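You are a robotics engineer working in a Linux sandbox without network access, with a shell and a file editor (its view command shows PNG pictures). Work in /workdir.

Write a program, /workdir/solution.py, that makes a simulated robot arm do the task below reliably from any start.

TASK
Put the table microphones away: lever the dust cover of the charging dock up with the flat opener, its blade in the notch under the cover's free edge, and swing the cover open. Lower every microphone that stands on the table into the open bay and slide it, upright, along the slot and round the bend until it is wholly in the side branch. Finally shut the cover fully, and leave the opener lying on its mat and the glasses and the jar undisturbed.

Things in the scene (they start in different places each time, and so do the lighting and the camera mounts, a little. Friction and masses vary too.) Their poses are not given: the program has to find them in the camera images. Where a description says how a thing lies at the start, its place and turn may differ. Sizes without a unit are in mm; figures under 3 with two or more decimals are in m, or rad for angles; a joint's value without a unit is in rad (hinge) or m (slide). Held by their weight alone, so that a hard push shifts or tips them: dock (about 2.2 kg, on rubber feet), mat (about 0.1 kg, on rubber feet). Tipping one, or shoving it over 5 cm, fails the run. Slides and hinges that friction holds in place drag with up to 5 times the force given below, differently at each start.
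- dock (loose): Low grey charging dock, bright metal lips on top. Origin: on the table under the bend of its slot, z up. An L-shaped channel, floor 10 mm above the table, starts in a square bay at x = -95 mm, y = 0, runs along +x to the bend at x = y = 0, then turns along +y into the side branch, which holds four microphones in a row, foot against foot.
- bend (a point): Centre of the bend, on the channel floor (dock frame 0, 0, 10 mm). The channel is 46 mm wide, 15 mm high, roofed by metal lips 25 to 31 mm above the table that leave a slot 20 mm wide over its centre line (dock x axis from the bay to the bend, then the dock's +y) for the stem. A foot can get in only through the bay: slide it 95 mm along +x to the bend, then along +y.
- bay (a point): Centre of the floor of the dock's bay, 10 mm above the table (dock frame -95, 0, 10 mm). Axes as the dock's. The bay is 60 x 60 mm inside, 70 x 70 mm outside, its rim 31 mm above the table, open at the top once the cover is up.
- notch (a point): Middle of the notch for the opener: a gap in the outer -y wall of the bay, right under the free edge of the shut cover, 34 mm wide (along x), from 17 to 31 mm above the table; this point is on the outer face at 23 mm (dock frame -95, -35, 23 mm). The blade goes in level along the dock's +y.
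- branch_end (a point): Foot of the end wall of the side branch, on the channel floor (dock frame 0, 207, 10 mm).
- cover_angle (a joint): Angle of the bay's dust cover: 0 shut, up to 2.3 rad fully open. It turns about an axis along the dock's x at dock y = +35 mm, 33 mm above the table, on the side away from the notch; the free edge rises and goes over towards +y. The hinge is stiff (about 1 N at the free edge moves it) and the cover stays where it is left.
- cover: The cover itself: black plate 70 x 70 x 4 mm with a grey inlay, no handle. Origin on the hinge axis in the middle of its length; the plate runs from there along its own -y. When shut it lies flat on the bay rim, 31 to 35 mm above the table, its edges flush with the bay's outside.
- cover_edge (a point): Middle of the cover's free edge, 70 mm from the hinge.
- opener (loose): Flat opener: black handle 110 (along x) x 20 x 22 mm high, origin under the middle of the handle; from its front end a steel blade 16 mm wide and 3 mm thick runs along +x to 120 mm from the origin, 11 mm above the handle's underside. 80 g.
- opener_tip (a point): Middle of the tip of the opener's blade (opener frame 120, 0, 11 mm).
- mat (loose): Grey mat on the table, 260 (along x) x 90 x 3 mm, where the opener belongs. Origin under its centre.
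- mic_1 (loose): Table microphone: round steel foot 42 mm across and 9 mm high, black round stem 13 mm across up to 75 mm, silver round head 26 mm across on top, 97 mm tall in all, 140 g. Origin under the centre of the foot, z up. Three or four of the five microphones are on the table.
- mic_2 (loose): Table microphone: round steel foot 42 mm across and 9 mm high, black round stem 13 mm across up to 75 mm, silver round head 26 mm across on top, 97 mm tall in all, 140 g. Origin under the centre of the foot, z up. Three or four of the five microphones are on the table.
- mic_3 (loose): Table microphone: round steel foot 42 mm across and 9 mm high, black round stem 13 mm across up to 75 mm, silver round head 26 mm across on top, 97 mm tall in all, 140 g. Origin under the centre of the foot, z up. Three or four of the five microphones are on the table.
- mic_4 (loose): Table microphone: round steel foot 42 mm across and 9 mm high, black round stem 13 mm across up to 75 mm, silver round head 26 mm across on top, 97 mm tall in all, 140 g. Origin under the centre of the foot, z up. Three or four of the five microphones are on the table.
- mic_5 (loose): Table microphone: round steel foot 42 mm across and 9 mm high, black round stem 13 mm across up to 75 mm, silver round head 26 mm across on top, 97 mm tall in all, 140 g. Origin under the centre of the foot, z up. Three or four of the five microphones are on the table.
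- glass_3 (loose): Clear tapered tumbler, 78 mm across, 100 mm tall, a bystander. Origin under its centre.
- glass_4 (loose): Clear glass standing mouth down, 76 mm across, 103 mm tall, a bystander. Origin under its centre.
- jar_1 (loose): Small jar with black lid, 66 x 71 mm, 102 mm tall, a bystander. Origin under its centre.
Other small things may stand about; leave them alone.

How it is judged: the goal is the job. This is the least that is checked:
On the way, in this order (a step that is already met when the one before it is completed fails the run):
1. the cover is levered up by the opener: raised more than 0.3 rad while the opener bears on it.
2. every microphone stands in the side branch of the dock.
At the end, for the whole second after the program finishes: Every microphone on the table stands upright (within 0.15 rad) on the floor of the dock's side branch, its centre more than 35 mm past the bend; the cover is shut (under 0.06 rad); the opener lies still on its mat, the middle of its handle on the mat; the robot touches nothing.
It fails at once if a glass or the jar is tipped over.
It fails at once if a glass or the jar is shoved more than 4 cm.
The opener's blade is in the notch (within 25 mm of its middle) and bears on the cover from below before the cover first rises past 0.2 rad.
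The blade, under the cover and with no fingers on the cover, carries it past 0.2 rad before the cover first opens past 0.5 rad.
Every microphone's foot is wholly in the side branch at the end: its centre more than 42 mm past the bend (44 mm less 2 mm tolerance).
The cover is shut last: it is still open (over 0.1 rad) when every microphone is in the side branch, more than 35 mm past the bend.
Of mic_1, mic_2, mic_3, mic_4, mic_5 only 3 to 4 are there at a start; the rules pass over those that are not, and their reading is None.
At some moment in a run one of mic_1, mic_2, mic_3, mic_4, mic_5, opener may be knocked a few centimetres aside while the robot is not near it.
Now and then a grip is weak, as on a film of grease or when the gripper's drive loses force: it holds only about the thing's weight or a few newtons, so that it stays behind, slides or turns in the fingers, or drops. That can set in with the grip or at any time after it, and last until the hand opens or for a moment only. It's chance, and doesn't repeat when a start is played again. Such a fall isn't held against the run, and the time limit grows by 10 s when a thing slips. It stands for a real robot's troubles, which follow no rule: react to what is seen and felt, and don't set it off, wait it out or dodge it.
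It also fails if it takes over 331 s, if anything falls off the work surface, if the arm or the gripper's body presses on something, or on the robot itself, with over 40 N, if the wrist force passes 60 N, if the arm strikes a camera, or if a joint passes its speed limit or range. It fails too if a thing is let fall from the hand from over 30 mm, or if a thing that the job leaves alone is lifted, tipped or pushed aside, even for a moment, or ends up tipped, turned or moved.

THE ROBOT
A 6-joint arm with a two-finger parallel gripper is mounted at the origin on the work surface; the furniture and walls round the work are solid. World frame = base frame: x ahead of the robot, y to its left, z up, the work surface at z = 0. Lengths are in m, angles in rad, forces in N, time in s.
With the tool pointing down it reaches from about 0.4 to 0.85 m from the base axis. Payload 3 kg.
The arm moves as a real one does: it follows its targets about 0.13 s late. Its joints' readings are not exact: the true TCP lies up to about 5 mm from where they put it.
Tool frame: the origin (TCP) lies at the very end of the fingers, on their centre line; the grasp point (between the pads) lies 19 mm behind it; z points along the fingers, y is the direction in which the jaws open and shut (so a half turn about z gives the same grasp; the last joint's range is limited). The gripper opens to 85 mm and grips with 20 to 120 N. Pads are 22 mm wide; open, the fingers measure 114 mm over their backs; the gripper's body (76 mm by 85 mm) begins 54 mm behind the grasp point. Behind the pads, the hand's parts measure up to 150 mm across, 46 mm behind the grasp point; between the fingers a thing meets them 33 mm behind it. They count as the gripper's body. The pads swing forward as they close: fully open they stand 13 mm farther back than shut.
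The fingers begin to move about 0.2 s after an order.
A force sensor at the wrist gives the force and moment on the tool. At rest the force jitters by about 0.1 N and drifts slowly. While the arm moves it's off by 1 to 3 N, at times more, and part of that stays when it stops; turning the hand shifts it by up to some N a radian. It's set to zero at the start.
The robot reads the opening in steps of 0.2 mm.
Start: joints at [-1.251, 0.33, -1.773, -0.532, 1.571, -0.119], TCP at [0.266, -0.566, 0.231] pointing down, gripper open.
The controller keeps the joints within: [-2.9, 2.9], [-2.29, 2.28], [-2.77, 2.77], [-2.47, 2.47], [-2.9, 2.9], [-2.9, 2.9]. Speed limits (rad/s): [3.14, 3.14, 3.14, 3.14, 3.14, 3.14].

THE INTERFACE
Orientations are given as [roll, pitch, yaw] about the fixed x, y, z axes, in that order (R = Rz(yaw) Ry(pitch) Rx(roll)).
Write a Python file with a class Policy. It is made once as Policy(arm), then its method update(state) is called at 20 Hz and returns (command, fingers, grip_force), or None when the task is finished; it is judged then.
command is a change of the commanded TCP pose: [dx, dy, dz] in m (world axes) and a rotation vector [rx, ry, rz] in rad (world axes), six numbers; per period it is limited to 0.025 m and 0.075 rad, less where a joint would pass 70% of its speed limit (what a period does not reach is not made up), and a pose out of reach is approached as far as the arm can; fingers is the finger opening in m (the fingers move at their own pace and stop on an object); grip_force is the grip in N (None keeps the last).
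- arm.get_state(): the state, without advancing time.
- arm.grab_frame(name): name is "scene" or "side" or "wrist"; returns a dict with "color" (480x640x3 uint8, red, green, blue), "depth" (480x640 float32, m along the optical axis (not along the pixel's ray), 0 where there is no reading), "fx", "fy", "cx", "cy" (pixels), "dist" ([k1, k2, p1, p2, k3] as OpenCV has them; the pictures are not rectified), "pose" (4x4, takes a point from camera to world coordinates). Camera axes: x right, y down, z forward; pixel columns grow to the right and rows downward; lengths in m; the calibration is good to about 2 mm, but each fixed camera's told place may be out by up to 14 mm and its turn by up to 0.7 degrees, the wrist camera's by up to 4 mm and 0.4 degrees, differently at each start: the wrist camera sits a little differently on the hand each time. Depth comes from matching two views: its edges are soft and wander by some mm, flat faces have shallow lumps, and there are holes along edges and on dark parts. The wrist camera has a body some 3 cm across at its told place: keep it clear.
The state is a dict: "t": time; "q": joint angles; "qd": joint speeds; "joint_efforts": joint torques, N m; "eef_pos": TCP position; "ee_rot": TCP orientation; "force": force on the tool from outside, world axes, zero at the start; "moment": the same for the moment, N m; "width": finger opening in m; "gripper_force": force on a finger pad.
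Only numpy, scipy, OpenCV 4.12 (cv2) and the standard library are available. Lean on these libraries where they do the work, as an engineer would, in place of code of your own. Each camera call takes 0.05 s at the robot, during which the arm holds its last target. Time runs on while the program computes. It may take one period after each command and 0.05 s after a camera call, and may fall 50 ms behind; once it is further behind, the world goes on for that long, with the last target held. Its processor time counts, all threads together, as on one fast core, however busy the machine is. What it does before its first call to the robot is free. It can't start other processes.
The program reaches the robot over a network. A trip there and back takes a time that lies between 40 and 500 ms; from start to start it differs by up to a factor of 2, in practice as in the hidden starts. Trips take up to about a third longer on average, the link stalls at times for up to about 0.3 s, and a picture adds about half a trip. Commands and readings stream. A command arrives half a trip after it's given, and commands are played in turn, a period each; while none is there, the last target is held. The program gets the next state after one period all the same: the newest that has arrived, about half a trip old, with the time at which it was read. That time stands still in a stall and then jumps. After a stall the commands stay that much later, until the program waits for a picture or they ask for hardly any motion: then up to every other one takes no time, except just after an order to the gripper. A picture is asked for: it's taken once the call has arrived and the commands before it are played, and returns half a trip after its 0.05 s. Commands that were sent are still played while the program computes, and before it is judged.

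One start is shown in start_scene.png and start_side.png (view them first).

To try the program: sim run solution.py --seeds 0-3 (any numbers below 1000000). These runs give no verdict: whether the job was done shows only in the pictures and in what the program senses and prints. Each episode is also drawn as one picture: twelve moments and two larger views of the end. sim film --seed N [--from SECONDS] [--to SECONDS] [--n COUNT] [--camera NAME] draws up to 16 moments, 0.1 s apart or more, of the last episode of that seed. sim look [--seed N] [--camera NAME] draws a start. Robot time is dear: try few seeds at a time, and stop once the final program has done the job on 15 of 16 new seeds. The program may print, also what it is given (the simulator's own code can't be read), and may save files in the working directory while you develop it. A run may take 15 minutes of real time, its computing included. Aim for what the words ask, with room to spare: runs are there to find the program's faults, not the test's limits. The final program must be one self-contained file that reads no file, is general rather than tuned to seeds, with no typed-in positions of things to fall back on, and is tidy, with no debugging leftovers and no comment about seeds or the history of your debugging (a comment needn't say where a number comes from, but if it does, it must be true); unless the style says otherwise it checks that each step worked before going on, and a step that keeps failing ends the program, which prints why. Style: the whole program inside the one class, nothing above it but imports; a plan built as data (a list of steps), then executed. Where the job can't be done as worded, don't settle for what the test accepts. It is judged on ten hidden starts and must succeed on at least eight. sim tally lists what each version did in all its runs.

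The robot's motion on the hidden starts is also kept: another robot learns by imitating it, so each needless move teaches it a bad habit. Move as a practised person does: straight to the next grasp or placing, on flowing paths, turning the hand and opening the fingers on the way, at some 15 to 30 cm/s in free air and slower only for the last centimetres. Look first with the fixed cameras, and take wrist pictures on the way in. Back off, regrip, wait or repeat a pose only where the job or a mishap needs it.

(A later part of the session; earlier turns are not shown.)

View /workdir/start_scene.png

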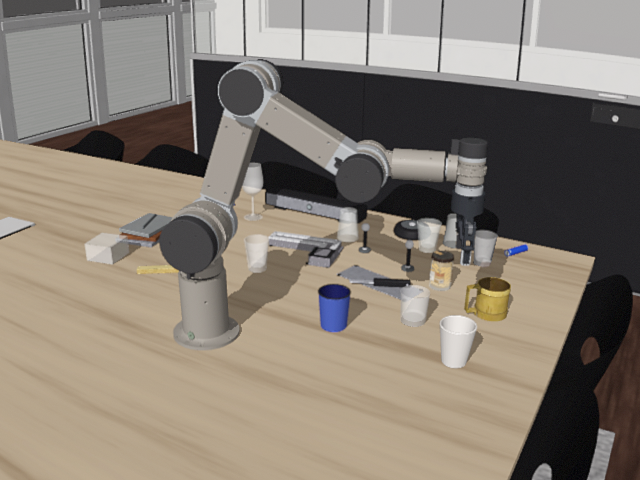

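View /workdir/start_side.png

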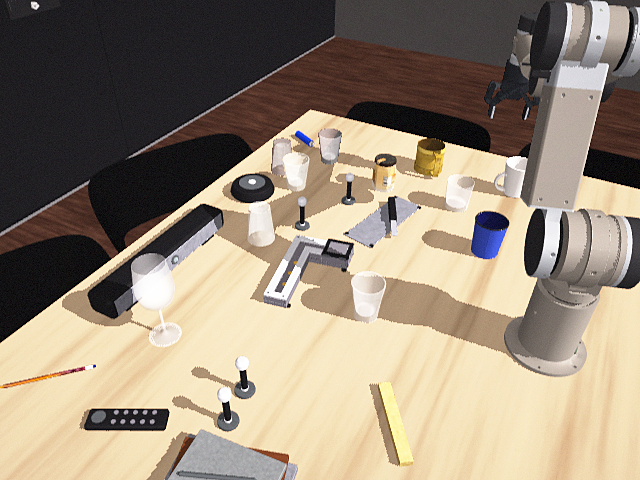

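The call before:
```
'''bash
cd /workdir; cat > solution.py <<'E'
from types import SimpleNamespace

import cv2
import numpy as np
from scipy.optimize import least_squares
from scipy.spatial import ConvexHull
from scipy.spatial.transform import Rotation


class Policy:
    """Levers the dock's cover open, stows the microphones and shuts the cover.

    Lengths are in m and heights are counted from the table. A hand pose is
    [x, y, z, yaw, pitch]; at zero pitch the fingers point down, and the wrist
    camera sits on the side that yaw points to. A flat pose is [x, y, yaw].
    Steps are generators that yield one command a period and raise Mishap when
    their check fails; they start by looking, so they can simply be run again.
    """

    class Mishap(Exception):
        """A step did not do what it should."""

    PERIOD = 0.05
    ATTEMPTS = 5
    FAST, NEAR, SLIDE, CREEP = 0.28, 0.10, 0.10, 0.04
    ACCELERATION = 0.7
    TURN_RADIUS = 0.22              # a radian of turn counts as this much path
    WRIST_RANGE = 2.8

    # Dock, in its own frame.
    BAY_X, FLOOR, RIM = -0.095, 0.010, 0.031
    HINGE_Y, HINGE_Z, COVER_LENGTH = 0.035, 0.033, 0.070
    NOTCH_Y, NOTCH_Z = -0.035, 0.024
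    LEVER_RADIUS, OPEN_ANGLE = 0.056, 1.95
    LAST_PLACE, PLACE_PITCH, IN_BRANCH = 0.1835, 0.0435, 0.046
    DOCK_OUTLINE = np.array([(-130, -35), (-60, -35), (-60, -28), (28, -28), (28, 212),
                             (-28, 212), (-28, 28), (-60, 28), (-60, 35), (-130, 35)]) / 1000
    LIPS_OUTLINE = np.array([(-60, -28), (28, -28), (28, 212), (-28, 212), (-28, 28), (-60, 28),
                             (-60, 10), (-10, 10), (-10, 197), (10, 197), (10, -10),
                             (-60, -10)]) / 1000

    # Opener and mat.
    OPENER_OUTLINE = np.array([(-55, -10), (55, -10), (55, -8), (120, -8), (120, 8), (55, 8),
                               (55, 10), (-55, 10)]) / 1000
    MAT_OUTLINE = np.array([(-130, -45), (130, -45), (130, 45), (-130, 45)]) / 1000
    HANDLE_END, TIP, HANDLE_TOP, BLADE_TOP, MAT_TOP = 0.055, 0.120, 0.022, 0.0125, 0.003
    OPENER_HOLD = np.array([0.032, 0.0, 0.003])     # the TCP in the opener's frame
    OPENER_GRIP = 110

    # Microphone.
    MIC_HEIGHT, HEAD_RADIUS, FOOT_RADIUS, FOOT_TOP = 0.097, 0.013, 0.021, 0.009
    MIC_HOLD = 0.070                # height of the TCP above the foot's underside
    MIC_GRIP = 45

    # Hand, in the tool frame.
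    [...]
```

View /workdir/a.png

```text
_969 0.12 [0.59   0.046  0.0084] [ 0.4   -0.206  0.93 ] 3 [0.0, 0.0, 0.0] 0.0
_966 0.11 [ 0.552  -0.006  -0.1716] [ 0.496 -0.24   0.84 ] 4 [0.0, 0.0, 0.0, 0.0] 0.0
_962 0.11 [0.654  0.084  0.1884] [ 0.44  -0.256  1.11 ] 3 [-0.0, -0.0, 0.0] 0.0
_964 0.12 [ 0.644   0.044  -0.1716] [ 0.54 -0.23  1.38] 3 [0.0, 0.0, 0.0] 0.0
1116 0.12 [ 0.578   0.046  -0.1716] [ 0.45  -0.266  0.93 ] 3 [0.0, 0.3, 0.3] 0.0
1117 0.13 [ 0.566  -0.02   -0.0516] [ 0.49 -0.26  1.05] 4 [0.0, 0.0, 0.0, 0.0] 0.0
1119 0.13 [ 0.576   0.08   -0.0516] [ 0.464 -0.256  0.81 ] 3 [0.0, 0.0, -0.0] 0.0
1122 0.12 [ 0.574   0.124  -0.1116] [ 0.508 -0.214  1.44 ] 4 [0.0, 0.0, 0.3, 0.3] 0.0
1148 0.13 [0.554  0.05   0.0984] [ 0.46  -0.316  1.05 ] 3 [0.0, 0.0, -0.0] -0.0
1151 0.12 [0.612  0.044  0.1284] [ 0.5   -0.194  1.56 ] 3 [0.0, 0.0, 0.0] 0.0
1154 0.13 [ 0.622   0.002  -0.1716] [ 0.49 -0.26  1.44] 3 [0.0, 0.0, 0.0] 0.0
1158 0.13 [ 0.652   0.06   -0.1716] [ 0.464 -0.194  0.87 ] 3 [0.0, 0.0, -0.0] 0.0
1181 0.13 [ 0.624   0.116  -0.1116] [ 0.41  -0.296  0.87 ] 4 [-0.0, 0.0, 0.0, 0.0] -0.0
1184 0.13 [ 0.624   0.034  -0.0816] [ 0.44  -0.234  0.81 ] 4 [0.0, 0.0, 0.0, 0.3] 0.0
1187 0.12 [0.626  0.01   0.1584] [ 0.494 -0.26   1.38 ] 4 [-0.0, 0.0, 0.0, 0.0] 0.0
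1190 0.12 [ 0.608   0.078  -0.1716] [ 0.44 -0.31  1.05] 3 [0.0, 0.0, 0.0] -0.0
1214 0.13 [ 0.592   0.08   -0.0516] [ 0.466 -0.338  1.5  ] 3 [-0.0, 0.0, -0.0] 0.0
1217 0.12 [ 0.618  -0.044  -0.0516] [ 0.458 -0.292  1.29 ] 4 [0.0, 0.0, 0.3, 0.0] -0.0
1220 0.12 [ 0.582   0.108  -0.1716] [ 0.51  -0.236  1.29 ] 3 [0.0, 0.0, -0.0] 0.0
1223 0.12 [ 0.614   0.008  -0.1716] [ 0.514 -0.276  1.26 ] 3 [0.0, 0.0, 0.0] 0.0
1246 0.12 [0.644  0.012  0.0084] [ 0.474 -0.296  1.62 ] 5 [0.0, 0.0, 0.0, 0.3, -0.0] 0.0
1249 0.12 [ 0.634   0.024  -0.1116] [ 0.51 -0.19  0.87] 4 [-0.0, 0.0, 0.0, 0.0] 0.0
1252 0.12 [0.578  0.036  0.0684] [ 0.496 -0.194  1.44 ] 3 [0.0, 0.0, 0.0] -0.0
1255 0.12 [ 0.578   0.098  -0.1716] [ 0.514 -0.24   0.99 ] 3 [0.0, 0.0, 0.0] 0.0
[ 0.642   0.044  -0.1716] [ 0.54  -0.226  1.38 ] [array([0.3885, 0.3139, 0.097 ]), array([0.4339, 0.4424, 0.097 ]), array([0.5702, 0.4276, 0.097 ])]
[ 0.538 -0.232  1.38 ] [ 0.5194 -0.2638  0.0034] [-0.2799  0.96   -0.0012] (np.float64(0.0006146766510327124), 1, np.float64(0.016000000000000042), np.float64(-0.0011612871214813874), np.float64(0.02528935883664591))
   t 0.052
[ 0.538 -0.232  1.38 ] [ 0.5194 -0.263   0.0034] [-0.2826  0.9592 -0.002 ] (np.float64(0.0006290491408617905), 1, np.float64(0.017000000000000043), np.float64(-0.0019984824001836503), np.float64(0.025265585460014135))
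   t 0.053
4 [ 0.5138 -0.0487  0.15  ] [ 0.6358  0.0397 -0.1941] (np.int64(159), np.float64(0.07464568075998909)) -0.0011829309887330948 0.010321520053601752
   t 0.046
5 [ 0.5201 -0.0402  0.1517] [ 0.6357  0.0396 -0.1938] (np.int64(164), np.float64(0.06846418342669122)) -0.0011881058927512935 0.01019369639416693
   t 0.017
6 [0.5215 0.0211 0.1352] [ 0.6353  0.0395 -0.1942] (np.int64(214), np.float64(0.04734322798594093)) -0.00110583459058151 0.010298750210225412
   t 0.018
7 [0.5201 0.0298 0.1317] [ 0.6353  0.0395 -0.1943] (np.int64(222), np.float64(0.045553894833315345)) -0.0010861693249235049 0.010300247791845664
   t 0.018
8 [0.5883 0.1077 0.1392] [ 0.6349  0.0393 -0.1944] (np.int64(272), np.float64(0.0872890342020708)) -0.001119298922628028 0.010177294925320664
   t 0.018
9 [0.6001 0.1198 0.1417] [ 0.6349  0.0393 -0.1941] (np.int64(245), np.float64(0.10806801575627238)) -0.0011350057393290096 0.009791685201508443
   t 0.018
[array([0.3844, 0.3106, 0.0971]), array([0.4313, 0.4399, 0.0972]), array([0.5642, 0.4229, 0.0973])]
   t 0.012
[array([0.4312, 0.4397, 0.0973]), array([0.5646, 0.4227, 0.0973])]
   t 0.01
[0.654  0.084  0.1884] [ 0.44  -0.256  1.11 ] [array([0.409 , 0.4481, 0.097 ]), array([0.432 , 0.3596, 0.097 ]), array([ 0.6256, -0.1317,  0.097 ])]
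[ 0.442 -0.25   1.135] [ 0.4394 -0.2857  0.0034] [-0.1638  0.9865 -0.0001] (np.float64(0.0005863156131995169), 1, np.float64(0.020000000000000046), np.float64(-0.00013197744614997973), np.float64(0.0253721721567275))
   t 0.058
[ 0.444 -0.25   1.135] [ 0.4393 -0.2858  0.0034] [-0.1615  0.9869 -0.0002] (np.float64(0.0006101276136936349), 1, np.float64(0.015000000000000041), np.float64(-0.00022423994546827205), np.float64(0.025362614319852775))
   t 0.054
4 [ 0.5138 -0.0487  0.1497] [0.649  0.0879 0.1788] (np.int64(92), np.float64(0.25327753110347684)) -0.0007754011234068018 0.008959412150056835
   t 0.046
5 [ 0.52   -0.0403  0.1513] [0.649  0.0879 0.1802] (np.int64(101), np.float64(0.21150843719515075)) -0.0007906832795231094 0.010297317819616326
   t 0.017
6 [0.5215 0.021  0.1348] [0.6485 0.0877 0.1772] (np.int64(158), np.float64(0.062232131278055006)) -0.0007081062352427731 0.010112877566641434
   t 0.018
7 [0.5201 0.0298 0.1313] [0.6484 0.0876 0.1771] (np.int64(168), np.float64(0.06421450404145088)) -0.0006856527732718601 0.010069136504283429
   t 0.017
8 [0.5883 0.1077 0.1388] [0.648  0.0879 0.1755] (np.int64(291), np.float64(0.19358689130689716)) -0.0007237241150477041 0.009934092975741653
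   t 0.017
9 [0.6001 0.1198 0.1413] [0.6479 0.0879 0.1755] (np.int64(315), np.float64(0.19869362269112067)) -0.0007225056474552359 0.008685180867636696
   t 0.017
[array([0.4057, 0.4508, 0.0972]), array([0.431 , 0.3636, 0.0971])]
   t 0.01
[array([0.4058, 0.4507, 0.0971]), array([0.4309, 0.364 , 0.0973])]
   t 0.011
```

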